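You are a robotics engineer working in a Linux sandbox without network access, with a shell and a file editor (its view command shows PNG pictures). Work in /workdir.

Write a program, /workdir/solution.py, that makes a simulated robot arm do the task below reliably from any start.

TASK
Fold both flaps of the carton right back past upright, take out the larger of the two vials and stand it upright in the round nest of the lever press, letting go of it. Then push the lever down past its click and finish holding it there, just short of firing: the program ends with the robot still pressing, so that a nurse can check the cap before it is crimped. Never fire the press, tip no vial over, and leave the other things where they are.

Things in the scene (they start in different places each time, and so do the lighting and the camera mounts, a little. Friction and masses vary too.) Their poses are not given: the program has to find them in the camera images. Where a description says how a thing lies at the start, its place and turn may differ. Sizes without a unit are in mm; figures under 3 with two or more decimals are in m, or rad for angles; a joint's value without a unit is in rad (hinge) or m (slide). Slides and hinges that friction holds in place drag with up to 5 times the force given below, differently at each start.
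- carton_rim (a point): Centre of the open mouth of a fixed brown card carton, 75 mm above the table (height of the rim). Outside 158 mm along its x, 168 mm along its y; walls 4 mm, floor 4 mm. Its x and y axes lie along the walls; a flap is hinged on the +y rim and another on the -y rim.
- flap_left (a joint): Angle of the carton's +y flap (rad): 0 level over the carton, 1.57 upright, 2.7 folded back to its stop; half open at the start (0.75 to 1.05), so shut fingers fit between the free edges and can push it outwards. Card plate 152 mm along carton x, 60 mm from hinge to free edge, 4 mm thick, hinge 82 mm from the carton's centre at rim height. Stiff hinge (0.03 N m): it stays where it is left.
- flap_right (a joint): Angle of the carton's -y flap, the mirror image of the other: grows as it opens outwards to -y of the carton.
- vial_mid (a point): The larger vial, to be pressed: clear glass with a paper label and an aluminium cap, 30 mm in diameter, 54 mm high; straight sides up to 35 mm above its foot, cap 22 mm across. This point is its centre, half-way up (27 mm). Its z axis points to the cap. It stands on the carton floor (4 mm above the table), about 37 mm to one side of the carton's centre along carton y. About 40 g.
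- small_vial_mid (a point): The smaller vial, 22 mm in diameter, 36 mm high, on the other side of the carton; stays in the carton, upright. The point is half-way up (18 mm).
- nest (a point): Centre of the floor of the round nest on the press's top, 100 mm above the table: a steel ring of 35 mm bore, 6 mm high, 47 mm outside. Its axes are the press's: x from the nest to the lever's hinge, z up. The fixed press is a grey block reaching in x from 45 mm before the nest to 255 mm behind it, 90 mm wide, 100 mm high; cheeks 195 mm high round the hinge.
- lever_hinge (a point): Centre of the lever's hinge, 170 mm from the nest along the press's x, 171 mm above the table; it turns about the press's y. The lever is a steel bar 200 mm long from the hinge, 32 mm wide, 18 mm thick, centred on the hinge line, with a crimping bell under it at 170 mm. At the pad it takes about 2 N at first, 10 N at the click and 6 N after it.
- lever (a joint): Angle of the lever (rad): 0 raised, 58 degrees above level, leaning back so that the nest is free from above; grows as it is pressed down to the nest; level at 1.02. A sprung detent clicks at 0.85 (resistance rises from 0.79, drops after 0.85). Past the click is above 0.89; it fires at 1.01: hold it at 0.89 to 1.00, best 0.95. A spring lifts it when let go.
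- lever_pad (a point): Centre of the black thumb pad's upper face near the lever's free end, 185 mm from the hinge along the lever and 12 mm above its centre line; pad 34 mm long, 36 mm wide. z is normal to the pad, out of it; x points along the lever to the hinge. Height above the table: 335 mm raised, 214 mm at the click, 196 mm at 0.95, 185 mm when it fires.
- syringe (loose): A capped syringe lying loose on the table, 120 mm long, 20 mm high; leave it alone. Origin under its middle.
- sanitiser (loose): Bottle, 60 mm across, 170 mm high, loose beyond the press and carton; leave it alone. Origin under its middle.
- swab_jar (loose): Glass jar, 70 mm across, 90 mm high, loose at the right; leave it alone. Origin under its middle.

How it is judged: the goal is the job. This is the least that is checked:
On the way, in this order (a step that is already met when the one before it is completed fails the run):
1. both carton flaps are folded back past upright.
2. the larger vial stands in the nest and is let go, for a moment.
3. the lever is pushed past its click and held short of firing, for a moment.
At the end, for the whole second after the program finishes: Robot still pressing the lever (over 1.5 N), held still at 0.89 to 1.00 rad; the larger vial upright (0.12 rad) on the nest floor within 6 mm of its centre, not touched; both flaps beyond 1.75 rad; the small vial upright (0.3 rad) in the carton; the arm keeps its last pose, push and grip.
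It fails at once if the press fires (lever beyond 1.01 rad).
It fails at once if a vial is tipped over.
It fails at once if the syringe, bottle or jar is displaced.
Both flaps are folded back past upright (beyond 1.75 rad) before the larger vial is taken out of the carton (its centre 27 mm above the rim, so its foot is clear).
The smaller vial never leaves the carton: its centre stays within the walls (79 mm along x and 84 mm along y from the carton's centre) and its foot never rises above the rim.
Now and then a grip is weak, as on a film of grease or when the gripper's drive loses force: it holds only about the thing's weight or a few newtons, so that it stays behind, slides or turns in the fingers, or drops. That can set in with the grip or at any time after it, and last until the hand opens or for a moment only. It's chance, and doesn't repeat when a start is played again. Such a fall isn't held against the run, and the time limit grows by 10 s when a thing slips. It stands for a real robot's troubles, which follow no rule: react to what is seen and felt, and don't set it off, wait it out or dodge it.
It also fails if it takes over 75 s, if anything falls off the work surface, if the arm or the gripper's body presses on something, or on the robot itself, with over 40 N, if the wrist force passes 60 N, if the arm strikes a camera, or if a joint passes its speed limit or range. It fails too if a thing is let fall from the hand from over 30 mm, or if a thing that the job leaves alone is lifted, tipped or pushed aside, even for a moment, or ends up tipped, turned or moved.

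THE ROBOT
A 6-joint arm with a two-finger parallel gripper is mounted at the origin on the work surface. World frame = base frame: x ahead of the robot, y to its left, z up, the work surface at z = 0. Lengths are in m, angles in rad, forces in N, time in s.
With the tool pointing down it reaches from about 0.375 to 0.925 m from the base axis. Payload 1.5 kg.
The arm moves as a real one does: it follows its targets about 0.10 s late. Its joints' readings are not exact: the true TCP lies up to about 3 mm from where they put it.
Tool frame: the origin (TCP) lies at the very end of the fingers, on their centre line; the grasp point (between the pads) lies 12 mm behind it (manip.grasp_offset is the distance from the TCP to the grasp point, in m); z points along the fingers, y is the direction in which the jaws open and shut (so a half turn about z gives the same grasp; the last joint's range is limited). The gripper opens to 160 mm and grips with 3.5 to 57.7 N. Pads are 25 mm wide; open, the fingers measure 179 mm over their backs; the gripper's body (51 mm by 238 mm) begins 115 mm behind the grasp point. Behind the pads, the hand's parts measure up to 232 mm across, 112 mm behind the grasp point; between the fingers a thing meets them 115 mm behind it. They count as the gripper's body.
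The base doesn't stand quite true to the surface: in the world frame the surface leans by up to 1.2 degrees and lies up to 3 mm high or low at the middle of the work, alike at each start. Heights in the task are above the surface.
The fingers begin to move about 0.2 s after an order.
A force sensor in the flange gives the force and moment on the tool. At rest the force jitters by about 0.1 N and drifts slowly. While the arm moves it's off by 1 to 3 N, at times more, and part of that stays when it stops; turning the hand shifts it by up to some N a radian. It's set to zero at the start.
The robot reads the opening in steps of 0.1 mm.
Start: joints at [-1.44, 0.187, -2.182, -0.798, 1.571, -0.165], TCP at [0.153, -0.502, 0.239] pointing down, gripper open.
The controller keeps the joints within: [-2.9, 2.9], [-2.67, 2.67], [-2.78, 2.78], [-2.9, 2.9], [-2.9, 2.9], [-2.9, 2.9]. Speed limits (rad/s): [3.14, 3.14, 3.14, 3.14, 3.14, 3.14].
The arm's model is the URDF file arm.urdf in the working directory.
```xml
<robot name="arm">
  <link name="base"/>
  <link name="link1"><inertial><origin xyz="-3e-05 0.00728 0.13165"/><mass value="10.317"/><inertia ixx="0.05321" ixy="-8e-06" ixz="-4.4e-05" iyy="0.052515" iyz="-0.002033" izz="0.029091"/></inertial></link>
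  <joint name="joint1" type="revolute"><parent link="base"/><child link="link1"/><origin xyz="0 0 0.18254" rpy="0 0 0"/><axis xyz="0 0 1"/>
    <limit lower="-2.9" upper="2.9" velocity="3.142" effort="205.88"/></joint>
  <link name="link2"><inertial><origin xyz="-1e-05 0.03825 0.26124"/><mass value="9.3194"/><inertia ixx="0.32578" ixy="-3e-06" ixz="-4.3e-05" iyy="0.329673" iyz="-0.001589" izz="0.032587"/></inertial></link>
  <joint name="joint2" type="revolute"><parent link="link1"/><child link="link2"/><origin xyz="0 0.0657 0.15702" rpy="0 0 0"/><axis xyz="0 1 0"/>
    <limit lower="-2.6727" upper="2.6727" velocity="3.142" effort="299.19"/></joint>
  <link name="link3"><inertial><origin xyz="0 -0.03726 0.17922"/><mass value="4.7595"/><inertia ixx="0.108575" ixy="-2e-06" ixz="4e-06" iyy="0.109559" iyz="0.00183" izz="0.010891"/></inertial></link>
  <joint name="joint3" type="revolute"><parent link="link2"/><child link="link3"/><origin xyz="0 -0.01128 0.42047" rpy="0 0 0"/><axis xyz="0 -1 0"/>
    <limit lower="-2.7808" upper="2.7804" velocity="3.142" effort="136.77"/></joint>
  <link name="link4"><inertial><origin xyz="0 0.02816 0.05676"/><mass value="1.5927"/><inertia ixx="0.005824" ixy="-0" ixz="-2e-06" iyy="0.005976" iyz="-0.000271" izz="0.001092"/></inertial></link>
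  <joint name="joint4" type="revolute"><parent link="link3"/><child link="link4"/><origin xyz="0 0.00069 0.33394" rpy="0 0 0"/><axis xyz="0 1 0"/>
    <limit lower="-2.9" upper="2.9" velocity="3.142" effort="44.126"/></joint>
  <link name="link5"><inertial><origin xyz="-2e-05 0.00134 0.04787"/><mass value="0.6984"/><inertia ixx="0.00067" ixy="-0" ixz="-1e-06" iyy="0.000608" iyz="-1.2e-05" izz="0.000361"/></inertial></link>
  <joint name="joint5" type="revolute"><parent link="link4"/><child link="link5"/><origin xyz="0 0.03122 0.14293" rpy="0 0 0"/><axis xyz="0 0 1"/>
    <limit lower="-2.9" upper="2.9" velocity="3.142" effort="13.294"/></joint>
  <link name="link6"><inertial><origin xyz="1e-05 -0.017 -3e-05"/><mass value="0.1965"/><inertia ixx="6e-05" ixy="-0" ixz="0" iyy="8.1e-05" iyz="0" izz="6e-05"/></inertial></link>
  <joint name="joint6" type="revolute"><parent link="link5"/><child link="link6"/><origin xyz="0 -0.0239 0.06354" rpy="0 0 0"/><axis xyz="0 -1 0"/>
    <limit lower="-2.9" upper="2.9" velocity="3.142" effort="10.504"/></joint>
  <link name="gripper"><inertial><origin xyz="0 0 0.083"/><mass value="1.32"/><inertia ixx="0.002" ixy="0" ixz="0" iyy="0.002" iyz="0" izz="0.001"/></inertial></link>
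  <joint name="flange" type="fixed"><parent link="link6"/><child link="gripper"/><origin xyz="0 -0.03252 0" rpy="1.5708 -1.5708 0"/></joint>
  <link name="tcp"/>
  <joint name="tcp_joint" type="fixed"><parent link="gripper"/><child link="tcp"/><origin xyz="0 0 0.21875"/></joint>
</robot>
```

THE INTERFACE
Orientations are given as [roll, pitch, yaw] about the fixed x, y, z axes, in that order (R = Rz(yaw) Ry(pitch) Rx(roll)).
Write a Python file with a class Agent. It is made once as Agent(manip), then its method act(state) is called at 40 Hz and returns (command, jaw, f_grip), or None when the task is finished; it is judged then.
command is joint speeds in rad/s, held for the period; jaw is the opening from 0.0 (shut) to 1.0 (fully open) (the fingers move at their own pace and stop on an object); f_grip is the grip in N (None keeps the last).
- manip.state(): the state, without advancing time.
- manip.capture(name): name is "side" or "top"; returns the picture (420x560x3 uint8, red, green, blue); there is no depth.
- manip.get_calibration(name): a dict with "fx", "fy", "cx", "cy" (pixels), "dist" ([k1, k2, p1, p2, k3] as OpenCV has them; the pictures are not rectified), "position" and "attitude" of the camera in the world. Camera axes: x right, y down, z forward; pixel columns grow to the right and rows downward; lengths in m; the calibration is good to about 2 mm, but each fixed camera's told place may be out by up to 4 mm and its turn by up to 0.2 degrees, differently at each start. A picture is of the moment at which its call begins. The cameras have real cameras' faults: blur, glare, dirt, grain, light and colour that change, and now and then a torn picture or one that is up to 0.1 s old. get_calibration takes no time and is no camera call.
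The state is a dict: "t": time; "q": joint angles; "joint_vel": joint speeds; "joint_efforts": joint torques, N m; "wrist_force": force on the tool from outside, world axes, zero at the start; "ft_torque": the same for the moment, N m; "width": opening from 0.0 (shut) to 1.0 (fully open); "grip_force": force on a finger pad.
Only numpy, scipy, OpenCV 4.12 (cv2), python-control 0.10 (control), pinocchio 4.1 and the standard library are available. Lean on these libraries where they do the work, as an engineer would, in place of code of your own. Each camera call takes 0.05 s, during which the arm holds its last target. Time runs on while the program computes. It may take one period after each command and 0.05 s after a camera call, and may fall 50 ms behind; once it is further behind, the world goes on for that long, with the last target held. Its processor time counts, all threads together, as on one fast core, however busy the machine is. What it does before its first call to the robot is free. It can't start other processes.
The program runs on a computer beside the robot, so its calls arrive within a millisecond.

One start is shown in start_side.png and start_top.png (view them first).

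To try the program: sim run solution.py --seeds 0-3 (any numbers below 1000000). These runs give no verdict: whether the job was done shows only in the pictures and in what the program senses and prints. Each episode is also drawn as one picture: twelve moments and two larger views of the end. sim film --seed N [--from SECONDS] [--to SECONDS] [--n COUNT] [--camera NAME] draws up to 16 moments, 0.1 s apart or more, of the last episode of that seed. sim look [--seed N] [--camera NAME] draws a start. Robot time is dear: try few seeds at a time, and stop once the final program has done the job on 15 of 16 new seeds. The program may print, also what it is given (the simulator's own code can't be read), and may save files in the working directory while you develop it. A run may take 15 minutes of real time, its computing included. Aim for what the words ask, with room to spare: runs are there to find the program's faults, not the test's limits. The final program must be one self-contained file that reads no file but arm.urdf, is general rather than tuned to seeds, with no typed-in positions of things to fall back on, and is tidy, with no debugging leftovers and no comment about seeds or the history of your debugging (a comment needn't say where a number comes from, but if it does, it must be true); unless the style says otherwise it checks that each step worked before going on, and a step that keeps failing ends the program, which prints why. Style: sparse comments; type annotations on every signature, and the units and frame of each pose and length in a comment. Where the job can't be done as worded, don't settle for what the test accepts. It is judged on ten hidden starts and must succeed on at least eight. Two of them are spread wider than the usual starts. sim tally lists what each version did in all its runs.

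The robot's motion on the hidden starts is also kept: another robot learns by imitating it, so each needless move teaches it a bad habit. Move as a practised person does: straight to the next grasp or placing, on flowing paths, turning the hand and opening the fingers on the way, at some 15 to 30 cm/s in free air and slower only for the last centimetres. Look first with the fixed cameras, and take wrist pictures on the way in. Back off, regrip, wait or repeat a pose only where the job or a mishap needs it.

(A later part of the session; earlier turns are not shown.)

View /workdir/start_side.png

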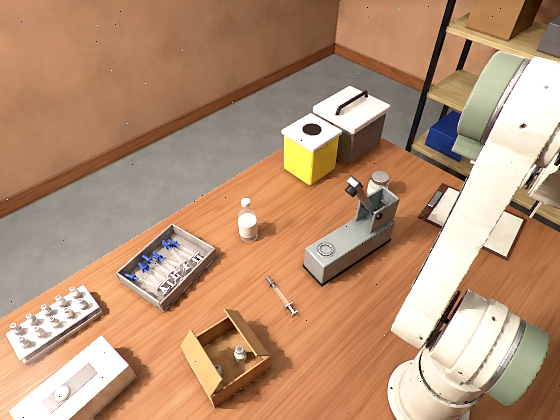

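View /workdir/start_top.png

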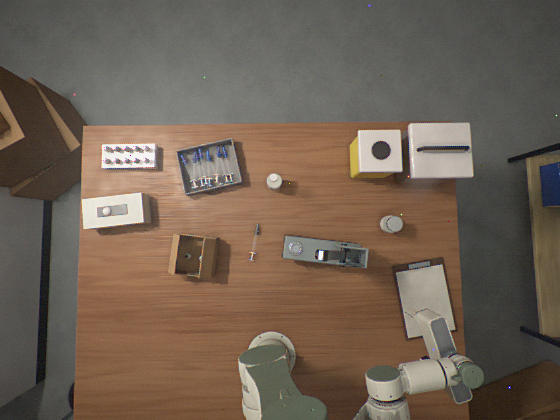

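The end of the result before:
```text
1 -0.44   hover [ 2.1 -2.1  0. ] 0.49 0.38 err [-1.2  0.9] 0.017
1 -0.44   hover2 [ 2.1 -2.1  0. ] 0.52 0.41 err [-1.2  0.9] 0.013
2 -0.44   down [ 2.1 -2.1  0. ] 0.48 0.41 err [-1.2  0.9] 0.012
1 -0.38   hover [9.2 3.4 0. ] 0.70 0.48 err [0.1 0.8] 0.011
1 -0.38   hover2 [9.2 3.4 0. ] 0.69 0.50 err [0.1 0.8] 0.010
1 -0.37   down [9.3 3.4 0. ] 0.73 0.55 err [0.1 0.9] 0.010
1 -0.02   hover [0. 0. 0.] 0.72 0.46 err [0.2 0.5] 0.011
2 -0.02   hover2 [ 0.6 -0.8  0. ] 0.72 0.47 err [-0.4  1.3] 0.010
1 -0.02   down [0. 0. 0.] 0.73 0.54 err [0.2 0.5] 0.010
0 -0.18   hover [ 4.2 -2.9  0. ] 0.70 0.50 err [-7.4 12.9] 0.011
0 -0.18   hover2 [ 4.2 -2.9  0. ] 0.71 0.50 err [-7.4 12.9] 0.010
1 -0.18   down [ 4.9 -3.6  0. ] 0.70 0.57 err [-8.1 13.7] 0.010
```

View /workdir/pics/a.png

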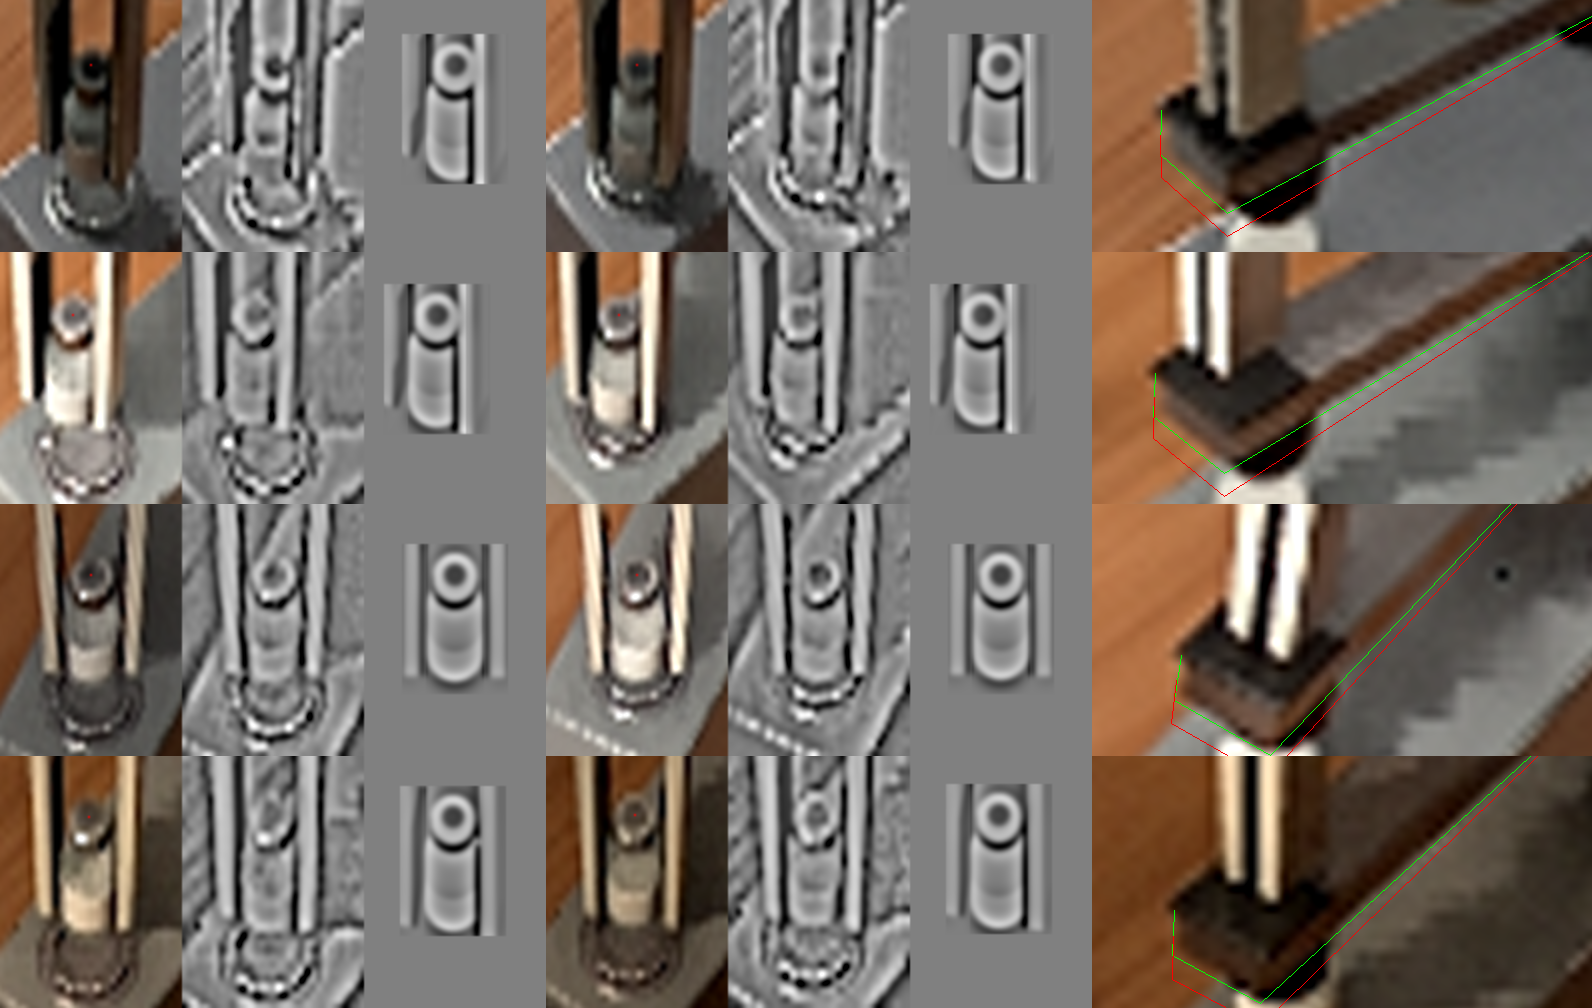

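```bash
cd /workdir; cat > solution.py <<'E'
"""Open the carton, stand the larger vial in the press's nest and hold the lever past its click.

Units are m, rad, N and s unless a comment says otherwise. "World" is the arm's base frame.
The carton and press frames lie on the table, under the carton's centre and under the nest.
A pose is [x, y, z, yaw, pitch] of the TCP (m, rad, world); pitch 0 points the fingers down.
"""
from collections import deque
from collections.abc import Callable, Generator, Sequence
from typing import Any

import cv2
import numpy as np
import pinocchio as pin
from numpy.typing import ArrayLike
from scipy.spatial.transform import Rotation

cv2.setNumThreads(1)

Array = np.ndarray
Box = tuple[ArrayLike, ArrayLike, Array]  # centre, half sizes (m) and axes, in its object's frame
Leg = tuple[Array, float, float]  # end pose (m, rad, world), speed (m/s), corner rounding (m)
Command = tuple[Array, float, float]
Motion = Generator[Command, None, Any]

DT = 0.025  # s
LAG_TICKS = 4
UP = np.array([0.0, 0.0, 1.0])
START_JOINTS = np.array([-1.44, 0.187, -2.182, -0.798, 1.571, -0.165])  # rad, the controller's first target
SURFACE = np.array([-0.0045, 0.005, 0.008])  # a, b, c of the measured table plane z = a + b x + c y (m, world)
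LEAN = Rotation.from_rotvec([SURFACE[2], -SURFACE[1], 0.0]).as_matrix()

STROKE = 0.160  # m, between the pads
SENSOR_TO_TIP = 0.225  # m, along tool z
GRIP = 30.0  # N
FORCE_LIMIT = 35.0  # N
FAST = 0.30  # m/s
ACCELERATION = 0.9  # m/s^2

CARTON_FLOOR = 0.004  # m above the table
NEST_FLOOR = 0.100  # m above the table
RING_HEIGHT = 0.006  # m above the nest floor
VIAL_HEIGHT = 0.054  # m above the vial's foot
GRASP_HEIGHT = 0.018  # m, fingertips above the vial's foot
CARRY_HEIGHT = 0.170  # m, fingertips above the table
OVER_LEVER = 0.375  # m, fingertips above the table
LARGE_VIAL = ((0.015, 0.003), (0.015, 0.036), (0.011, 0.054))  # (radius, height): m, vial frame
SMALL_VIAL = ((0.011, 0.002), (0.011, 0.024), (0.008, 0.036))  # (radius, height): m, vial frame
LEVER_LEVEL, DETENT_START, LEVER_HOLD = 1.02, 0.79, 0.95  # rad


class Failure(Exception):
    """The job cannot go on."""


def surface_z(x: ArrayLike, y: ArrayLike) -> Array:
    # m, world
    return SURFACE[0] + SURFACE[1] * x + SURFACE[2] * y


def rot(axes: str, angles: ArrayLike) -> Array:
    return Rotation.from_euler(axes, angles).as_matrix()


def circles(profile: Sequence[tuple[float, float]], count: int = 16) -> Array:
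    # Points on (radius, height) circles about z, in the profile's unit and frame.
    return np.array([(r * np.cos(a), r * np.sin(a), z) for r, z in profile
                     for a in np.arange(count) * 2 * np.pi / count])


class Frame:
    """A frame lying on the table at x, y (m, world), turned by yaw (rad)."""

    def __init__(self, x: float, y: float, yaw: float) -> None:
        c, s = np.cos(yaw), np.sin(yaw)
        self.origin = np.array([x, y, surface_z(x, y)])  # m, world
        self.axes = LEAN @ np.array([[c, -s, 0], [s, c, 0], [0, 0, 1]])
        self.yaw = yaw

    def world(self, points: ArrayLike) -> Array:
        return np.asarray(points) @ self.axes.T + self.origin

    def local(self, points: ArrayLike) -> Array:
        return (np.asarray(points) - self.origin) @ self.axes

    def pose(self, x: float, y: float, z: float, yaw: float) -> Array:
        # x, y, z: m, this frame; yaw: rad, world
        return np.r_[self.world([x, y, z]), yaw, 0.0]


class Camera:
    def __init__(self, calibration: dict[str, Any]) -> None:
        self.focal = np.array([calibration["fx"], calibration["fy"]])  # px
        self.centre = np.array([calibration["cx"], calibration["cy"]])  # px
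        self.distortion = np.asarray(calibration["dist"], float)
        self.eye = np.asarray(calibration["position"], float)  # m, world
        self.axes = rot("xyz", calibration["attitude"])

    def project(self, points: Array) -> Array:
        # m, world -> px; unlike cv2.projectPoints this spends no time on Jacobians.
        p = (points - self.eye) @ self.axes
        x, y = p[..., 0] / p[..., 2], p[..., 1] / p[..., 2]
        k1, k2, p1, p2, k3 = self.distortion
        r2 = x * x + y * y
        radial = 1 + r2 * (k1 + r2 * (k2 + r2 * k3))
        u = x * radial + 2 * p1 * x * y + p2 * (r2 + 2 * x * x)
        v = y * radial + 2 * p2 * x * y + p1 * (r2 + 2 * y * y)
        return np.stack([u, v], -1) * self.focal + self.centre

    def sight(self, point: Array) -> tuple[Array, float, float]:
        """Level direction (world), bearing (rad) and run per unit drop of the ray to a point (m, world)."""
        ray = point - self.eye
        run = np.hypot(*ray[:2])
        return np.r_[ray[:2] / run, 0.0], np.arctan2(ray[1], ray[0]), run / -ray[2]

    def level_view(self, image: Array, centre: Array, across: Array, nearer: Array) -> tuple[Array, Array]:
        """The image on a level grid round centre (m, world), at offsets in m; also that grid (m, world)."""
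        away = self.sight(centre)[0]
        grid = centre + across[None, :, None] * np.cross(away, UP) - nearer[:, None, None] * away
        return cv2.remap(image, self.project(grid).astype(np.float32), None, cv2.INTER_CUBIC).clip(0), grid


def sample(image: Array, pixels: Array) -> Array:
    where = pixels.astype(np.float32).reshape(-1, pixels.shape[-2], 2)
    return cv2.remap(image, where, None, cv2.INTER_LINEAR).reshape(pixels.shape[:-1] + image.shape[2:])


def fill_hull(canvas: Array, pixels: Array, value: float) -> None:
    cv2.fillConvexPoly(canvas, cv2.convexHull(np.round(pixels * 16).astype(np.int32)), value, shift=4)


# Shapes: edges are pairs of points; all lengths in m, in the carton's or the press's frame.

def rectangle(x0: float, x1: float, y: float, z: float) -> list[tuple]:
    corners = [(x0, -y, z), (x1, -y, z), (x1, y, z), (x0, y, z)]
    return [(corners[i], corners[i - 1]) for i in range(4)]


def flap_edges(side: int, angle: float) -> list[tuple]:
    y, z = side * (0.082 - 0.060 * np.cos(angle)), 0.075 + 0.060 * np.sin(angle)
    return [((-0.076, y, z), (0.076, y, z))] + [((x, y, z), (x, side * 0.082, 0.075)) for x in (-0.076, 0.076)]


def carton_edges(left: float, right: float) -> Array:
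    edges = rectangle(-0.077, 0.077, 0.082, 0.075) + rectangle(-0.079, 0.079, 0.084, 0.0)
    edges += [((x, y, 0), (x, y, 0.075)) for x in (-0.079, 0.079) for y in (-0.084, 0.084)]
    return np.array(edges + flap_edges(1, left) + flap_edges(-1, right))


def carton_boxes(left: float, right: float) -> list[Box]:
    boxes = []
    for side, angle in ((1, left), (-1, right)):
        _, y, z = np.mean(flap_edges(side, angle)[1], axis=0)
        boxes += [((side * 0.077, 0, 0.0375), (0.002, 0.084, 0.0375), np.eye(3)),
                  ((0, side * 0.082, 0.0375), (0.079, 0.002, 0.0375), np.eye(3)),
                  ((0, y, z), (0.076, 0.030, 0.002), rot("x", -side * angle))]
    return boxes


def press_edges() -> Array:
    edges = rectangle(-0.045, 0.255, 0.045, NEST_FLOOR) + rectangle(-0.046, 0.256, 0.046, 0.003)
    edges += [((x, y, 0), (x, y, NEST_FLOOR)) for x in (-0.045, 0.255) for y in (-0.045, 0.045)]
    ring = circles([(0.0215, 0.104)], 8)
    return np.array(edges + 2 * [(ring[i], ring[i - 1]) for i in range(8)])


def press_boxes() -> list[Box]:
    return [((0.105, 0, 0.050), (0.150, 0.045, 0.050), np.eye(3)),
            ((0.200, 0, 0.147), (0.055, 0.035, 0.048), np.eye(3))]


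def visible(points: Array, eye: Array, boxes: list[Box], skin: float = 0.008) -> Array:
    # m, in the boxes' frame; whatever lies within skin of a point does not hide it.
    rays = eye - points
    rays /= np.linalg.norm(rays, axis=-1, keepdims=True)
    seen = np.ones(points.shape[:-1], bool)
    for centre, half, axes in boxes:
        p, d = (points - centre) @ axes, rays @ axes + 1e-12
        a, b = (-p - half) / d, (half - p) / d
        seen &= np.maximum(np.minimum(a, b).max(-1), skin) > np.maximum(a, b).min(-1)
    return seen


def edge_points(edges: Array, spacing: float) -> tuple[Array, Array]:
    # Points and unit tangents about every `spacing` m, in the edges' frame.
    along = edges[:, 1] - edges[:, 0]
    length = np.linalg.norm(along, axis=1)
    counts = np.maximum(1, np.round(length / spacing + 1e-3)).astype(int)
    owner = np.repeat(np.arange(len(edges)), counts)
    share = np.concatenate([(np.arange(n) + 0.5) / n for n in counts])
    return edges[owner, 0] + share[:, None] * along[owner], (along / length[:, None])[owner]


# Vision

def edge_field(image: Array, blur: float, power: float) -> Array:
    """Doubled-angle gradient direction; power 1 makes it blind to contrast."""
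    log = np.log(image + 15.0)
    gx = cv2.Scharr(log, cv2.CV_32F, 1, 0, scale=1 / 32)
    gy = cv2.Scharr(log, cv2.CV_32F, 0, 1, scale=1 / 32)
    xx, yy, xy = (cv2.GaussianBlur(cv2.transform(a, np.ones((1, 3))), (0, 0), blur)
                  for a in (gx * gx, gy * gy, gx * gy))
    return np.dstack([xx - yy, 2 * xy]) / ((xx + yy + 0.01) ** power)[..., None]


def edge_match(camera: Camera, field: Array, points: Array, tangents: Array) -> Array:
    # points: m, world
    pixels = camera.project(points)
    du, dv = np.moveaxis(camera.project(points + 1e-3 * tangents) - pixels, -1, 0)
    found = sample(field, pixels)
    return (found[..., 0] * (dv * dv - du * du) - found[..., 1] * 2 * du * dv) / (du * du + dv * dv + 0.003)


class EdgeFitter:
    """Fits a shape to the pictures. A fit is [x, y, yaw, joint angles...] (m, rad, world)."""

    def __init__(self, cameras: dict[str, Camera], images: dict[str, Array]) -> None:
        self.cameras, self.images = cameras, images
        self.coarse = {n: cv2.GaussianBlur(edge_field(im, 0.8, 1.0), (0, 0), 0.8) for n, im in images.items()}
        self.fine = {n: edge_field(im, 0.7, 0.75) for n, im in images.items()}

    def find(self, edges: Callable[..., Array], boxes: Callable[..., list[Box]], yaws: Array,
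             joints: list[float]) -> dict[str, Array] | None:
        """The fit as each camera sees it, or None."""
        steps = np.array([0.003, 0.003, 0.03] + [0.08] * len(joints))
        best, score = max((self.refine(self.coarse, edges, boxes, np.r_[place, joints], steps, 5)
                           for place in self.vote(edges(*joints), yaws)), key=lambda fit: fit[1])
        if score < 0.28:
            return None
        return {n: self.refine({n: field}, edges, boxes, best, steps / 2, 12)[0] for n, field in self.fine.items()}

    def vote(self, edges: Array, yaws: Array) -> list[Array]:
        """The likeliest places of a shape's level edges in front of the arm."""
        cell, pad = 0.005, 54  # m; cells
        xs = np.arange(0.25 - pad * cell, 0.90 + pad * cell, cell)  # m, world
        ys = np.arange(-0.60 - pad * cell, 0.65 + pad * cell, cell)  # m, world
        gx, gy = np.meshgrid(xs, ys)
        points, tangents = edge_points(edges[edges[:, 0, 2] == edges[:, 1, 2]], 0.02)
        layers = {}
        for height in np.unique(points[:, 2]):
            grid = np.dstack([gx, gy, surface_z(gx, gy) + height])
            field = sum(edge_field(sample(self.images[n], c.project(grid)), 0.8, 1.0) for n, c in self.cameras.items())
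            layers[height] = cv2.split(cv2.GaussianBlur(field, (0, 0), 0.8))
        rows, cols = len(ys) - 2 * pad, len(xs) - 2 * pad
        votes = np.zeros((len(yaws), rows, cols), np.float32)
        for tally, yaw in zip(votes, yaws):
            cells = np.round(points @ rot("z", yaw).T / cell).astype(int) + pad
            angles = 2 * (np.arctan2(tangents[:, 1], tangents[:, 0]) + yaw)
            for (i, j, _), height, angle in zip(cells, points[:, 2], angles):
                for layer, weight in zip(layers[height], (-np.cos(angle), -np.sin(angle))):
                    cv2.scaleAdd(layer[j:j + rows, i:i + cols], weight, tally, tally)
        places = []
        for _ in range(6):
            k, j, i = np.unravel_index(votes.argmax(), votes.shape)
            places.append(np.array([xs[i + pad], ys[j + pad], yaws[k]]))
            votes[np.arange(k - 2, k + 3) % len(yaws), max(j - 2, 0):j + 3, max(i - 2, 0):i + 3] = -np.inf
        return places

    def refine(self, fields: dict[str, Array], edges: Callable[..., Array], boxes: Callable[..., list[Box]],
               fit: Array, steps: Array, rounds: int) -> tuple[Array, float]:
        def placed(trial: Array) -> tuple[Array, Array]:
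            frame = Frame(*trial[:3])
            at, along = edge_points(edges(*trial[3:]), 0.01)
            return frame.world(at), along @ frame.axes.T

        outline = edge_points(edges(*fit[3:]), 0.01)[0]
        seen = {n: visible(outline, Frame(*fit[:3]).local(self.cameras[n].eye), boxes(*fit[3:])) for n in fields}
        moves = np.vstack([np.zeros_like(fit), np.diag(steps), -np.diag(steps)])
        for _ in range(rounds):
            points, tangents = np.swapaxes([placed(trial) for trial in fit + moves], 0, 1)
            scores = np.hstack([edge_match(self.cameras[n], field, points[:, seen[n]], tangents[:, seen[n]])
                                for n, field in fields.items()]).mean(1)
            plus, minus = scores[1:].reshape(2, -1)
            slope = (plus - minus) / 2
            fit = fit + 0.8 * steps * slope / np.maximum(2 * scores[0] - plus - minus, np.abs(slope) + 1e-9)
        return fit, scores[0]


def greyness(image: Array, mask: Array) -> Array:
    """0 for brown card in any light, up to 1 for glass, label and cap."""
    warm, blue = image[..., :2].mean(-1, dtype=float) / 255, image[..., 2]
    card = mask
    for _ in range(4):
        excess = blue - np.polyval(np.polyfit(warm[card], blue[card], 2), warm)
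        card = mask & (excess <= 2 * excess[card].std())
    excess /= np.sqrt(blue + 15)
    return np.clip(excess / max(np.sort(excess[mask])[-20], 1e-3), 0, 1).astype(np.float32)


def vial_scores(camera: Camera, image: Array, fit: Array, feet: Array) -> Array:
    """Evidence for the large (row 0) and the small vial (row 1) at each of feet (m, carton frame)."""
    cell, half, level = 0.002, 0.1, 0.06  # m, carton frame
    carton = Frame(*fit[:3])
    eye = carton.local(camera.eye)

    def cells(points: Array) -> Array:
        on_level = points + (eye - points) * (level - points[..., 2:]) / (eye[2] - points[..., 2:])
        return (on_level[..., :2] + half) / cell

    gx, gy = np.meshgrid(*2 * [np.arange(-half, half, cell)])
    grid = np.dstack([gx, gy, np.full_like(gx, level)])
    inside = (abs(gx) < 0.074) & (abs(gy) < 0.079)
    evidence = greyness(sample(image, camera.project(carton.world(grid))), inside) - 0.35
    evidence *= inside & visible(grid, eye, carton_boxes(*fit[3:]), 0.0)
    scores = []
    for profile in (LARGE_VIAL, SMALL_VIAL):
        stamp = np.zeros((41, 41), np.float32)
        fill_hull(stamp, cells(circles(profile)) - cells(0.026 * UP) + 20, 1.0)
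        total = cv2.filter2D(evidence, -1, cv2.GaussianBlur(stamp, (0, 0), 1.2), borderType=cv2.BORDER_CONSTANT)
        scores.append(sample(total, cells(feet + 0.026 * UP)))
    return np.array(scores)


def find_vials(cameras: dict[str, Camera], images: dict[str, Array], fits: dict[str, Array]) -> Array | None:
    """Feet of the large and the small vial (m, carton frame), or None."""
    gx, gy = np.meshgrid(np.arange(-0.035, 0.035, 0.001), np.arange(-0.06, 0.06, 0.001))
    feet = np.dstack([gx, gy, np.full_like(gx, CARTON_FLOOR)])[abs(gy) > 0.018]
    scores = sum(vial_scores(camera, images[n], fits[n], feet) for n, camera in cameras.items())
    options = [np.where(np.outer([side, -side], feet[:, 1]) > 0, scores, -np.inf) for side in (1, -1)]
    best = max(options, key=lambda option: option.max(1).sum())
    return feet[best.argmax(1)] if best[0].max() > 15 else None


def find_ring(camera: Camera, image: Array, press: Frame) -> Array:
    """Centre of the nest's ring as this camera sees it (m, world)."""
    offsets = np.arange(-70, 71) * 0.0005  # m
    view, grid = camera.level_view(image, press.world([0, 0, 0.104]), offsets, offsets)
    radius = np.hypot(*np.meshgrid(offsets[14:-14], offsets[14:-14]))
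    ring = np.interp(radius, [0.013, 0.0165, 0.0205, 0.0245, 0.028], [0, -0.6, 1, -0.6, 0]).astype(np.float32)
    scores = cv2.matchTemplate(np.log(view.mean(2) + 15), ring, cv2.TM_CCOEFF_NORMED,
                               mask=(radius <= 0.028).astype(np.float32))
    i, j = cv2.minMaxLoc(scores)[3]
    return grid[j + len(ring) // 2, i + len(ring) // 2]


def detail(image: Array) -> Array:
    log = cv2.GaussianBlur(np.log(image + 15), (0, 0), 1)
    band = log - cv2.GaussianBlur(log, (0, 0), 4)
    return band / np.sqrt(cv2.GaussianBlur(band * band, (0, 0), 6) + 0.01)


def sketch_vial(slant: float, turn: float, ahead: float, gap: float) -> Array:
    """Level view of the vial between the fingers, 1 mm per pixel, cap at pixel (40, 40).

    Lengths are in mm from the vial's foot: x across the line of sight, y along it, z up.
    """
    canvas = np.full((390, 243), 60, np.uint8)
    hand = rot("z", turn)

    def paint(points: Array, shade: int) -> None:
        pixels = np.c_[40 + points[:, 0], 40 - points[:, 1] + (54 - points[:, 2]) * slant]
        fill_hull(canvas, 3 * pixels + 1, shade)

    def fingers(xs: list[float], ys: list[float], top: float, shade: int) -> None:
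        for side in (-1, 1):
            corners = [(side * (gap / 2 + x), y + ahead, z) for x in xs for y in ys for z in (18, top)]
            paint(corners @ hand.T, shade)

    fingers([3], [-12, 12], 120, 70)
    fingers([0, 3], [-12, 12], 66, 5)
    label, shoulder, neck = (14, 10, 26, 170), (14, 26, 36, 140), (11.3, 47, 50, 15)
    cap, stopper = (10.5, 51, 54, 140), (5.7, 54, 54, 60)
    for radius, low, high, tone in (label, shoulder, neck, cap, stopper):
        paint(circles([(radius, low), (radius, high)], 24), tone)
    fingers([0, 3], [-12], 66, 5)
    fingers([9.5], [-12, 12], 120, 70)
    fingers([3, 9.5], [-12], 120, 140)
    return cv2.GaussianBlur(cv2.resize(canvas, (81, 130), interpolation=cv2.INTER_AREA).astype(np.float32), (0, 0), 1)


def find_cap(camera: Camera, image: Array, guess: Array, yaw: float, gap: float) -> Array | None:
    """Cap of the vial between fingers `gap` m apart, on the level of guess (m, world), or None."""
    _, bearing, slant = camera.sight(guess)
    view, grid = camera.level_view(image, guess, np.arange(-44, 45) * 0.001, np.arange(-33, 84) * 0.001)
    seen = detail(view[..., 2])
    scores = []
    for ahead in (-8, -4, 0, 4, 8):  # mm, along tool x
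        template = detail(sketch_vial(slant, yaw - bearing, ahead, 1000 * gap))[25:100, 14:-14].copy()
        template[:, np.r_[:12, -12:0]] *= 0.5
        scores.append(cv2.matchTemplate(seen, template, cv2.TM_CCOEFF_NORMED))
    _, score, _, peak = cv2.minMaxLoc(cv2.resize(np.max(scores, 0), None, fx=5, fy=5, interpolation=cv2.INTER_CUBIC))
    pixel = (np.array([peak]) - 2) / 5 + (26, 15)
    return sample(grid, pixel)[0] if score > 0.3 else None


# Motion

class Arm:
    def __init__(self) -> None:
        self.model = pin.buildModelFromUrdf("arm.urdf")
        self.data = self.model.createData()
        self.tcp = self.model.getFrameId("tcp")

    def forward(self, joints: Array) -> pin.SE3:
        # TCP: m, world
        pin.framesForwardKinematics(self.model, self.data, joints)
        return self.data.oMf[self.tcp].copy()

    def inverse(self, pose: Array, joints: Array) -> Array:
        # pose: m, rad, world; joints: a nearby solution
        axes = rot("xyz", [np.pi, pose[4], pose[3]])
        for _ in range(4):
            now = self.forward(joints)
            error = np.r_[pose[:3] - now.translation, pin.log3(axes @ now.rotation.T)]
            jacobian = pin.computeFrameJacobian(self.model, self.data, joints, self.tcp, pin.LOCAL_WORLD_ALIGNED)
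            joints = joints + jacobian.T @ np.linalg.solve(jacobian @ jacobian.T + 1e-6 * np.eye(6), error)
        return joints


def trajectory(start: Array, legs: list[Leg]) -> Array:
    """One pose (m, rad, world) per tick along the legs, with rounded corners, from rest to rest."""
    metric = np.array([1, 1, 1, 0.2, 0.2])  # a radian counts as 0.2 m of path
    corners = np.array([start] + [leg[0] for leg in legs]) * metric
    length = np.linalg.norm(np.diff(corners, axis=0), axis=1) + 1e-9
    heading = np.diff(corners, axis=0) / length[:, None]
    pieces, limits = [corners[:1]], [np.zeros(1)]
    for i, (_, speed, rounding) in enumerate(legs):
        corner = corners[i + 1]
        radius = min(rounding, 0.49 * length[i], 0.49 * length[i + 1]) if i + 1 < len(legs) else 0.0
        entry = corner - radius * heading[i]
        count = int(np.linalg.norm(entry - pieces[-1][-1]) / 0.001) + 3
        pieces.append(np.linspace(pieces[-1][-1], entry, count + 1)[1:])
        limits.append(np.full(count, speed))
        if radius > 0:
            u = np.linspace(0, 1, int(radius / 0.0005) + 4)[1:, None]
            pieces.append((1 - u) ** 2 * entry + 2 * u * (1 - u) * corner + u * u * (corner + radius * heading[i + 1]))
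            limits.append(speed + (legs[i + 1][1] - speed) * u[:, 0])
    path, limit = np.vstack(pieces), np.concatenate(limits)
    ds = np.linalg.norm(np.diff(path, axis=0), axis=1) + 1e-12
    curvature = np.linalg.norm(np.diff(np.diff(path, axis=0) / ds[:, None], axis=0), axis=1) * 2 / (ds[1:] + ds[:-1])
    squared = np.minimum(limit ** 2, np.r_[0, ACCELERATION / (curvature + 1e-9), 0])
    gain = 2 * ACCELERATION * np.r_[0, np.cumsum(ds)]
    speeding_up = np.minimum.accumulate(squared - gain) + gain
    slowing_down = np.minimum.accumulate((squared + gain)[::-1])[::-1] - gain
    speeds = np.sqrt(np.minimum(speeding_up, slowing_down).clip(0))
    times = np.r_[0, np.cumsum(2 * ds / (speeds[1:] + speeds[:-1] + 1e-9))]
    ticks = np.arange(-2 * DT, times[-1] + 4 * DT, DT)
    return np.array([np.convolve(np.interp(ticks, times, axis), np.ones(4) / 4, "valid") for axis in path.T]).T / metric


def raised(pose: Array, height: float) -> Array:
    """The pose (m, rad, world) moved vertically to `height` m above the table."""
    return np.r_[pose[:2], surface_z(*pose[:2]) + height, pose[3:]]


def pad_pose(press: Frame, angle: float) -> Array:
    """Pose (m, rad, world) with the fingertips' front edge on the middle of the pad at a lever angle."""
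    c, s = np.cos(LEVER_LEVEL - angle), np.sin(LEVER_LEVEL - angle)
    x, z = 0.170 - 0.185 * c + 0.012 * s, 0.171 + 0.185 * s + 0.012 * c  # m, press frame
    return press.pose(x + 0.0105, 0, z, press.yaw)


def lever_angle(press: Frame, tip: Array) -> float:
    # tip: fingertips on the pad (m, world)
    sine = (press.local(tip)[2] - 0.171) / np.hypot(0.185, 0.012)
    return LEVER_LEVEL + np.arctan2(0.012, 0.185) - np.arcsin(np.clip(sine, -1, 1))


class Agent:
    def __init__(self, manip: Any) -> None:
        self.manip = manip
        self.arm = Arm()
        self.cameras = {name: Camera(manip.get_calibration(name)) for name in ("side", "top")}
        self.joints = START_JOINTS
        start = self.arm.forward(self.joints)
        yaw = np.arctan2(start.rotation[1, 0], start.rotation[0, 0])
        self.pose = np.r_[start.translation, yaw, 0.0]  # ordered pose: m, rad, world
        self.opening = STROKE  # m, between the pads
        self.state: dict[str, Any] = {}
        self.steps = self.job()

    def act(self, state: dict[str, Any]) -> Command | None:
        self.state = state
        try:
            return next(self.steps, None)
        except Failure as failure:
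            print(f"Stopped: {failure}.")
            return None

    def job(self) -> Motion:
        self.survey()
        yield from self.open_flaps()
        yield from self.transfer_vial()
        yield from self.press_lever()

    @property
    def tip(self) -> Array:
        # measured TCP: m, world
        return self.arm.forward(np.asarray(self.state["q"])).translation.copy()

    @property
    def gap(self) -> float:
        # m, between the pads
        return self.state["width"] * STROKE

    @property
    def force(self) -> Array:
        # N, world, at the fingertips; the sideways part comes from the moment, which is less noisy.
        moment = self.state["ft_torque"]
        return np.array([-moment[1] / SENSOR_TO_TIP, moment[0] / SENSOR_TO_TIP, self.state["wrist_force"][2]])

    @property
    def holding(self) -> bool:
        return 0.027 < self.gap < 0.033

    def picture(self, name: str, count: int = 3) -> Array:
        return np.median([self.manip.capture(name) for _ in range(count)], axis=0).astype(np.float32)

    def step(self, pose: Array) -> Motion:
        if np.linalg.norm(self.state["wrist_force"]) > FORCE_LIMIT:
            raise Failure("the hand ran into something")
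        joints = self.arm.inverse(pose, self.joints)
        if np.any(np.abs(joints) > self.arm.model.upperPositionLimit - 0.02):
            raise Failure("the next pose is out of the arm's range")
        speeds = np.clip((joints - self.joints) / DT, -2.5, 2.5)
        self.joints, self.pose = self.joints + speeds * DT, pose
        yield speeds, self.opening / STROKE, GRIP

    def move(self, legs: list[Leg], watch: Callable[[], bool | None] | None = None) -> Motion:
        """Follow the legs, calling watch each tick; stop and return True as soon as it does."""
        for pose in trajectory(self.pose, legs):
            yield from self.step(pose)
            if watch and watch():
                return True
        return False

    def wait(self, seconds: float, until: Callable[[], bool] | None = None) -> Motion:
        for _ in range(round(seconds / DT)):
            yield from self.step(self.pose)
            if until and until():
                return

    def release(self, opening: float) -> Motion:
        # opening: m, between the pads
        self.opening = opening
        yield from self.wait(1.5, lambda: self.gap > opening - 0.008)
        if self.gap < opening - 0.008:
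            raise Failure("the fingers do not open")

    def survey(self) -> None:
        for _ in range(3):
            self.images = {name: self.picture(name) for name in self.cameras}
            fitter = EdgeFitter(self.cameras, self.images)
            carton = fitter.find(carton_edges, carton_boxes, np.arange(-15, 15) * np.pi / 30, [0.9, 0.9])
            press = fitter.find(press_edges, press_boxes, np.arange(-60, 20) * np.pi / 40, [])
            vials = find_vials(self.cameras, self.images, carton) if carton else None
            if press and vials is not None:
                break
        else:
            raise Failure(f"cannot find the {'press' if not press else 'vials' if carton else 'carton'}")
        self.carton_fits = carton
        self.carton, self.press = (Frame(*(0.6 * fit["top"] + 0.4 * fit["side"])[:3]) for fit in (carton, press))
        self.large_foot, self.small_foot = self.carton.world(vials)  # m, world
        side = self.cameras["side"]
        self.ring = find_ring(side, self.images["side"], Frame(*press["side"]))  # m, world as the side camera has it
        # At the nest the fingers face the side camera as far as the raised lever leaves room.
        self.nest_yaw = np.clip(side.sight(self.ring)[1], self.press.yaw - 0.48, self.press.yaw + 0.48)  # rad, world

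    def open_flaps(self) -> Motion:
        yaw = self.carton.yaw - np.pi / 2  # rad, world
        self.opening = 0.0
        approach = [(self.press.pose(0.09, -0.06, OVER_LEVER + 0.04, (self.pose[3] + yaw) / 2), FAST, 0.12),
                    (self.carton.pose(0, 0, 0.20, yaw), FAST, 0.06)]
        for side in (-1, 1):
            for _ in range(2):
                folded = yield from self.fold_flap(side, yaw, approach)
                approach = []
                if folded:
                    break
            else:
                raise Failure("a flap does not fold back")

    def fold_flap(self, side: int, yaw: float, approach: list[Leg]) -> Motion:
        # (y, z): m, carton frame. The fingers rise with the flap's free edge, or friction would lock it.
        sweep = [(0.014, 0.078, 0.22, 0.012), (0.045, 0.106, 0.15, 0.015), (0.068, 0.113, 0.15, 0.02),
                 (0.098, 0.103, 0.12, 0.0)]
        if approach:
            sweep.insert(0, (0.0, 0.085, 0.22, 0.01))
        pushes = []

        def feel() -> None:
            _, y, z = self.carton.local(self.tip)
            if side * y > 0.085 and z < 0.125:
                pushes.append(-side * self.force @ self.carton.axes[:, 1])

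        legs = [(self.carton.pose(0, side * y, z, yaw), speed, rounding) for y, z, speed, rounding in sweep]
        yield from self.move(approach + legs, feel)
        return bool(pushes) and (np.median(pushes) > 0.4 or self.flap_has_moved(side))

    def flap_has_moved(self, side: int) -> bool:
        fit = self.carton_fits["top"]
        carton = Frame(*fit[:3])
        points, tangents = edge_points(np.array(flap_edges(side, fit[3 if side > 0 else 4])[:1]), 0.005)
        before, now = (edge_match(self.cameras["top"], edge_field(image, 0.7, 0.75), carton.world(points),
                                  tangents @ carton.axes.T).mean() for image in (self.images["top"], self.picture("top")))
        return now < 0.6 * before

    def transfer_vial(self) -> Motion:
        across = self.carton.yaw - np.pi / 2  # rad, world
        grasp = np.r_[self.large_foot + GRASP_HEIGHT * UP, np.clip(self.nest_yaw, across - 0.4, across + 0.4), 0.0]
        approach = [(raised(grasp, 0.10), 0.22, 0.03)]
        for _ in range(4):
            if (yield from self.grip(grasp, approach)) and (yield from self.carry(grasp)):
                if (yield from self.seat_vial()):
                    return
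            print("The grip on the vial failed; taking it again.")
            grasp, approach = yield from self.recover(grasp)
        raise Failure("the vial keeps slipping from the fingers")

    def grip(self, grasp: Array, approach: list[Leg]) -> Motion:
        # grasp: m, rad, world
        def close_on_arrival() -> None:
            if np.linalg.norm(self.pose[:3] - grasp[:3]) < 0.006:
                self.opening = 0.0

        self.opening = 0.062
        yield from self.move(approach + [(grasp, 0.16, 0.0)], close_on_arrival)
        yield from self.wait(0.9, lambda: self.holding and self.state["grip_force"] > 0.7 * GRIP)
        return self.holding and self.state["grip_force"] > 0.3 * GRIP

    def carry(self, grasp: Array) -> Motion:
        def slipping() -> bool:
            over_start = np.linalg.norm(self.pose[:2] - grasp[:2]) < 0.01
            return not self.holding or (over_start and self.state["grip_force"] < 0.3 * GRIP)

        hover = self.press.pose(0, 0, NEST_FLOOR + 0.042, self.nest_yaw)
        near = hover + (grasp - hover) * min(0.025 / (np.linalg.norm((grasp - hover)[:2]) + 1e-9), 0.5)
        legs = [(raised(grasp, CARRY_HEIGHT), 0.25, 0.05), (raised(near, CARRY_HEIGHT), FAST, 0.03), (hover, 0.2, 0.0)]
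        return not (yield from self.move(legs, slipping))

    def recover(self, grasp: Array) -> Motion:
        raise Failure("lost")
        yield

    def cap_offset(self, hang: float, count: int = 3) -> Array | None:
        """Level offset (m, world) from the TCP to the vial as seen, if its foot is `hang` m below the TCP."""
        image = self.picture("side", count)
        self.state = self.manip.state()
        guess = self.tip + (VIAL_HEIGHT - hang) * UP
        cap = find_cap(self.cameras["side"], image, guess, self.pose[3], self.gap)
        return None if cap is None else cap - guess

    def seat_vial(self) -> Motion:
        """Stand the held vial in the nest and let go; False if the grip is lost first."""
        away, _, slant = self.cameras["side"].sight(self.ring)
        floor = self.press.world(NEST_FLOOR * UP)[2]  # m, world
        hang = GRASP_HEIGHT + 0.001  # m, foot below the TCP
        yield from self.wait(0.125)
        offset = self.cap_offset(hang)
        if offset is None:
            offset = self.ring - self.press.world(NEST_FLOOR * UP)
        if offset @ away < -0.008:  # too far to be camera error: the vial has slid down the pads
            hang, offset = hang - offset @ away / slant, offset - (offset @ away) * away
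        # m, along and across the side camera's line of sight
        nudges = 0.0035 * np.array([(0, 0), (1, 0), (-1, 0), (0, 1), (0, -1), (2, 0), (-2, 0),
                                    (1, 1), (-1, 1), (1, -1), (-1, -1), (3, 0), (-3, 0)])
        nudges = nudges @ [away[:2], np.cross(away, UP)[:2]]
        tried = []  # m, world
        while self.holding:
            spot = next((s for s in (self.ring - offset)[:2] + nudges
                         if all(np.linalg.norm(s - old) > 0.0015 for old in tried)), None)
            if spot is None or len(tried) == len(nudges):
                raise Failure("the vial does not go into the nest")
            tried.append(spot)
            walled = yield from self.insert(spot, floor + hang)
            seen = self.cap_offset(hang)
            slid = 0.0 if seen is None else max((seen - offset) @ away / slant, 0.0)  # m, up the pads
            if self.holding and (walled or self.tip[2] - hang + slid - floor < 0.0035):
                if (yield from self.let_go(floor)):
                    return True
                print("The vial is not standing in the nest; seating it again.")
                yield from self.grip(raised(self.pose, NEST_FLOOR + RING_HEIGHT + GRASP_HEIGHT), [])
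                hang = GRASP_HEIGHT
                seen = self.cap_offset(hang)
            else:
                print("The vial caught on the ring; shifting it.")
            # On the ring the foot's height is known, so the picture fixes its place.
            on_ring = self.tip[2] - floor - RING_HEIGHT
            if seen is not None:
                offset = seen + (on_ring - hang) * slant * away
            hang = on_ring
        return False

    def insert(self, spot: Array, seated: float) -> Motion:
        """Lower the vial until it rests; True if the ring's inner wall stopped it on the way to spot.

        spot is the TCP's x, y and seated its z with the vial on the nest floor (m, world).
        """
        above = np.r_[spot, seated + RING_HEIGHT + 0.003, self.pose[3:]]
        hopping = self.pose[2] < above[2]
        if hopping:
            yield from self.move([(np.r_[self.pose[:2], above[2:]], 0.05, 0.0)])
            yield from self.wait(0.1)
        rest = self.force
        legs = [(above, 0.012, 0.0)] if hopping else [(above + [0, 0, 0.004, 0, 0], 0.08, 0.003), (above, 0.04, 0.0)]
        blocked = yield from self.move(legs, lambda: np.linalg.norm(self.force - rest) > 4.0)
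        push = self.force - rest
        walled = blocked and hopping and np.linalg.norm(push[:2]) > 2 * abs(push[2])
        if blocked:
            spot = self.tip[:2]
        yield from self.touch_down(spot, seated - 0.0025, 0.015)
        return walled

    def touch_down(self, spot: Array, lowest: float, speed: float) -> Motion:
        """Sink over spot until the load is borne or the TCP is at z = lowest (m, world), yielding sideways."""
        rest, borne, spot = self.force, 0, spot.copy()
        while borne < LAG_TICKS:
            push = self.force - rest
            touching = push[2] > 1.7
            if abs(push[2]) < 1.0:
                rest[2] += 0.08 * push[2]
            if np.linalg.norm(push[:2]) > 1.0 and not touching:
                spot += 0.004 * DT * push[:2] / np.linalg.norm(push[:2])
            borne = borne + 1 if touching or self.pose[2] <= lowest else 0
            drift = 3.0 * DT * (spot - self.tip[:2])
            yield from self.step(self.pose + np.r_[drift, 0 if borne else -speed * DT, 0, 0])

    def let_go(self, floor: float) -> Motion:
        """Open the fingers; True if the vial stays standing on the nest floor (z: m, world)."""
        yield from self.release(0.056)
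        for count in (1, 3):
            offset = self.cap_offset(self.tip[2] - floor, count)
            if offset is not None and np.linalg.norm((self.tip + offset - self.ring)[:2]) < 0.005:
                return True
        return False

    def press_lever(self) -> Motion:
        press = Frame(*self.tip[:2], self.press.yaw)  # the fingers have just found the nest
        for _ in range(2):
            angle = yield from self.push_pad(press)
            if angle is not None:
                print(f"Holding the lever past its click at about {angle:.2f} rad.")
                return
            yield from self.move([(pad_pose(press, a), 0.15, 0.01) for a in np.linspace(0.8, -0.08, 9)])
            press = self.press
        raise Failure("no click or no push back was felt from the lever")

    def push_pad(self, press: Frame) -> Motion:
        """Go over the lever and push it past the click; the angle held (rad), or None."""
        recent: deque[float] = deque(maxlen=8)
        free, loads = [], []  # N, upwards: before the pad is met; from the detent on
        error = None  # rad, lever angle less the angle that the fingertips' height gives

        def feel() -> bool:
            nonlocal error
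            x, _, z = press.local(self.tip)  # m, press frame
            if z > NEST_FLOOR + VIAL_HEIGHT:
                self.opening = 0.0
            if z > 0.345 and x > 0.03:
                free.append(self.force[2])
            if not free:
                return False
            angle, ordered = lever_angle(press, self.tip), lever_angle(press, self.pose[:3])
            recent.append(self.force[2])
            if error is None and abs(angle - DETENT_START) < 0.045 and recent[-1] - np.median(recent) > 3.0:
                error = DETENT_START - angle
            if error is None:
                return ordered > 0.9
            loads.append(recent[-1])
            return ordered + error >= LEVER_HOLD - 0.003

        above = np.r_[raised(self.pose, OVER_LEVER)[:3], press.yaw, 0.0]
        legs = [(above, FAST, 0.04), (press.pose(0.112, 0, OVER_LEVER, press.yaw), 0.25, 0.03),
                (pad_pose(press, -0.08), 0.12, 0.01)]
        legs += [(pad_pose(press, a), 0.15 if a > 0.1 else 0.08, 0.01) for a in np.linspace(0.04, 0.70, 8)]
        legs += [(pad_pose(press, a), 0.035, 0.003) for a in (0.78, 0.86, 0.92, 0.985)]
        yield from self.move(legs, feel)
        held = []
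        for _ in range(3 * LAG_TICKS):
            yield from self.step(self.pose)
            held.append(self.force[2])
        if error is None or max(loads) - np.median(held) < 2.0 or np.median(held) - np.median(free) < 2.0:
            return None
        return lever_angle(press, self.tip) + error
E
cat > devtail.py <<'E'

import pickle, sys
_Base=Agent
class Agent(_Base):
    def __init__(s,m):
        super().__init__(m); s.log=[]; s.pics=[]; s.caps=[]
    def act(s,st):
        r=super().act(st)
        g=s.steps; names=[]
        while g is not None and g.gi_frame is not None: names.append(g.gi_code.co_name); g=g.gi_yieldfrom
        names=[n for n in names if n not in('step','move','wait')]
        s.log.append(dict(st,pose=s.pose,p=s.tip,tag=names[-1] if names else 'end'))
        if r is None:
            end={n:s.manip.capture(n) for n in s.cameras}; cal={n:s.manip.get_calibration(n) for n in s.cameras}
            nm='data/d_%.5f.pkl'%cal['top']['position'][0]; print(nm)
            pickle.dump(dict(log=s.log,pics=s.pics,caps=s.caps,cal=cal,end=end,ring=s.ring,press=(*s.press.origin[:2],s.press.yaw),fits=s.carton_fits,feet=(s.large_foot,s.small_foot)),open(nm,'wb'))
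        return r
    def picture(s,n,c=3):
        im=super().picture(n,c); s.pics.append((n,s.state['t'],im.astype(np.uint8))); return im
    def cap_offset(s,hang,count=3):
        o=super().cap_offset(hang,count); a=s.cameras['side'].sight(s.ring)[0]; B=np.array([a,np.cross(a,UP)])*1e3
        s.caps.append((len(s.pics)-1,s.tip+(VIAL_HEIGHT-hang)*UP,s.pose[3],s.gap,o))
        print('t %.1f hang %.1f foot %.1f gap %.1f'%(s.state['t'],hang*1e3,(s.press.local(s.tip)[2]-.1-hang)*1e3,s.gap*1e3),'off',None if o is None else ((B@o).round(1).tolist(),'to ring',(B@(s.tip+o-s.ring)).round(1).tolist()),s.force.round(1))
        return o
    def flap_has_moved(s,side):
        r=super().flap_has_moved(side); print('flap look',side,r); return r
E
cat solution.py devtail.py > dev.py; sim run dev.py --seeds 1-6
```

```text
seed 1: ran (19.47 s, 0.42 s of it while the program computed)
  peaks (forces smoothed over 0.04 s; joint_speed as a share of its limit): {'wrist_N': 14.05, 'joint_speed': 0.3}
  printed:
    t 10.8 hang 19.0 foot 23.4 gap 29.3 off ([3.0, -0.4], 'to ring', [-1.7, -2.5]) [ 0.1  0.3 -0.6]
    t 11.4 hang 19.0 foot 8.1 gap 29.3 off ([2.6, -0.6], 'to ring', [0.0, -0.2]) [ 0.   0.  -0.2]
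    The vial caught on the ring; shifting it.
    t 13.1 hang 21.1 foot -2.2 gap 29.3 off ([4.6, 0.4], 'to ring', [0.2, 0.7]) [-0.1  0.   1.1]
    t 13.5 hang 18.5 foot 0.1 gap 54.0 off ([3.2, 1.6], 'to ring', [-1.5, 2.0]) [0.1 0.  0.9]
    Holding the lever past its click at about 0.95 rad.
    data/d_0.48818.pkl
seed 2: ran (19.47 s, 0.45 s of it while the program computed)
  peaks (forces smoothed over 0.04 s; joint_speed as a share of its limit): {'wrist_N': 14.93, 'joint_speed': 0.33}
  printed:
    t 11.7 hang 19.0 foot 23.5 gap 29.3 off ([4.0, -8.8], 'to ring', [7.4, -5.5]) [ 0.   0.2 -0.4]
    t 13.1 hang 19.0 foot 0.3 gap 29.3 off ([4.3, -8.4], 'to ring', [1.5, -0.1]) [-0.7  0.2  5.8]
    t 13.5 hang 17.4 foot 0.1 gap 54.0 off ([5.5, -9.5], 'to ring', [1.1, -0.4]) [-0.   0.1  0.3]
    Holding the lever past its click at about 0.95 rad.
    data/d_0.49786.pkl
seed 3: ran (18.37 s, 0.44 s of it while the program computed)
  peaks (forces smoothed over 0.04 s; joint_speed as a share of its limit): {'wrist_N': 14.65, 'joint_speed': 0.34}
  printed:
    t 10.6 hang 19.0 foot 23.8 gap 29.3 off ([5.4, -1.2], 'to ring', [7.3, 1.4]) [-0.1  0.2 -1.8]
    t 12.0 hang 19.0 foot 0.1 gap 29.3 off ([6.0, -0.8], 'to ring', [1.8, -0.4]) [-0.3  0.1  4.5]
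    t 12.4 hang 17.4 foot 0.1 gap 54.0 off ([6.8, -2.2], 'to ring', [0.9, -0.8]) [-0.   0.1 -0.5]
    Holding the lever past its click at about 0.94 rad.
    data/d_0.51113.pkl
seed 4: ran (21.73 s, 0.46 s of it while the program computed)
  peaks (forces smoothed over 0.04 s; joint_speed as a share of its limit): {'wrist_N': 14.67, 'joint_speed': 0.33}
  printed:
    t 11.2 hang 19.0 foot 23.9 gap 29.3 off ([-0.4, -2.4], 'to ring', [2.1, -0.0]) [ 0.1  0.1 -0.2]
    t 12.1 hang 19.0 foot 5.8 gap 29.3 off ([-0.2, -2.8], 'to ring', [0.4, -0.6]) [ 0.2 -0.  -0.4]
    The vial caught on the ring; shifting it.
    t 13.4 hang 18.8 foot 6.9 gap 29.3 off ([-1.2, -2.6], 'to ring', [4.7, -0.6]) [ 1.3 -0.3  6.1]
    The vial caught on the ring; shifting it.
    t 15.5 hang 19.7 foot 0.3 gap 29.3 off ([0.4, -2.4], 'to ring', [-1.1, -0.9]) [-1.   0.4  9.1]
    t 15.9 hang 17.9 foot -0.0 gap 54.0 off ([2.4, -3.4], 'to ring', [-1.4, -0.9]) [ 0.2 -0.   1. ]
    Holding the lever past its click at about 0.94 rad.
    data/d_0.48883.pkl
seed 5: ran (23.56 s, 0.41 s of it while the program computed)
  peaks (forces smoothed over 0.04 s; joint_speed as a share of its limit): {'wrist_N': 15.55, 'joint_speed': 0.33}
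  printed:
    t 12.1 hang 19.0 foot 23.8 gap 29.3 off ([18.4, -2.6], 'to ring', [19.1, -1.8]) [-0.  -0.1 -0.6]
    t 13.2 hang 19.0 foot 6.1 gap 29.3 off ([18.4, -2.6], 'to ring', [1.6, -0.7]) [-0.  -0.1  5.9]
    The vial caught on the ring; shifting it.
    t 14.7 hang 19.2 foot 6.0 gap 29.3 off ([3.6, -2.6], 'to ring', [-9.8, -0.7]) [0.1 0.1 6. ]
    The vial caught on the ring; shifting it.
    t 17.2 hang 19.2 foot 0.0 gap 29.3 off ([2.8, -2.6], 'to ring', [0.5, -0.4]) [ 0.4 -0.4  4.9]
    t 17.6 hang 17.1 foot 0.1 gap 54.0 off ([4.6, -3.2], 'to ring', [0.3, -0.1]) [-0.1 -0.2 -0.3]
    Holding the lever past its click at about 0.94 rad.
    data/d_0.49707.pkl
seed 6: ran (19.74 s, 0.39 s of it while the program computed)
  peaks (forces smoothed over 0.04 s; joint_speed as a share of its limit): {'wrist_N': 16.55, 'joint_speed': 0.33}
  printed:
    t 10.9 hang 19.0 foot 24.4 gap 29.3 off ([2.4, -2.8], 'to ring', [2.3, 1.0]) [-0.4  0.2 -0.3]
    t 11.7 hang 19.0 foot 7.6 gap 29.3 off ([1.8, -3.0], 'to ring', [-0.2, -0.4]) [-0.3 -0.   0.2]
    The vial caught on the ring; shifting it.
    t 13.4 hang 20.6 foot -1.2 gap 29.3 off ([3.8, -3.2], 'to ring', [4.6, -0.5]) [-7.3  2.  10.3]
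    t 13.8 hang 18.1 foot 0.1 gap 54.0 off ([2.2, -3.6], 'to ring', [2.5, -0.4]) [-0.3  0.2  0.5]
    Holding the lever past its click at about 0.94 rad.
    data/d_0.52512.pkl
seed 1 drawn, picture: /workdir/pics/film_32_1.png
seed 2 drawn, picture: /workdir/pics/film_32_2.png
seed 3 drawn, picture: /workdir/pics/film_32_3.png
seed 4 drawn, picture: /workdir/pics/film_32_4.png
seed 5 drawn, picture: /workdir/pics/film_32_5.png
seed 6 drawn, picture: /workdir/pics/film_32_6.png
6 run
```

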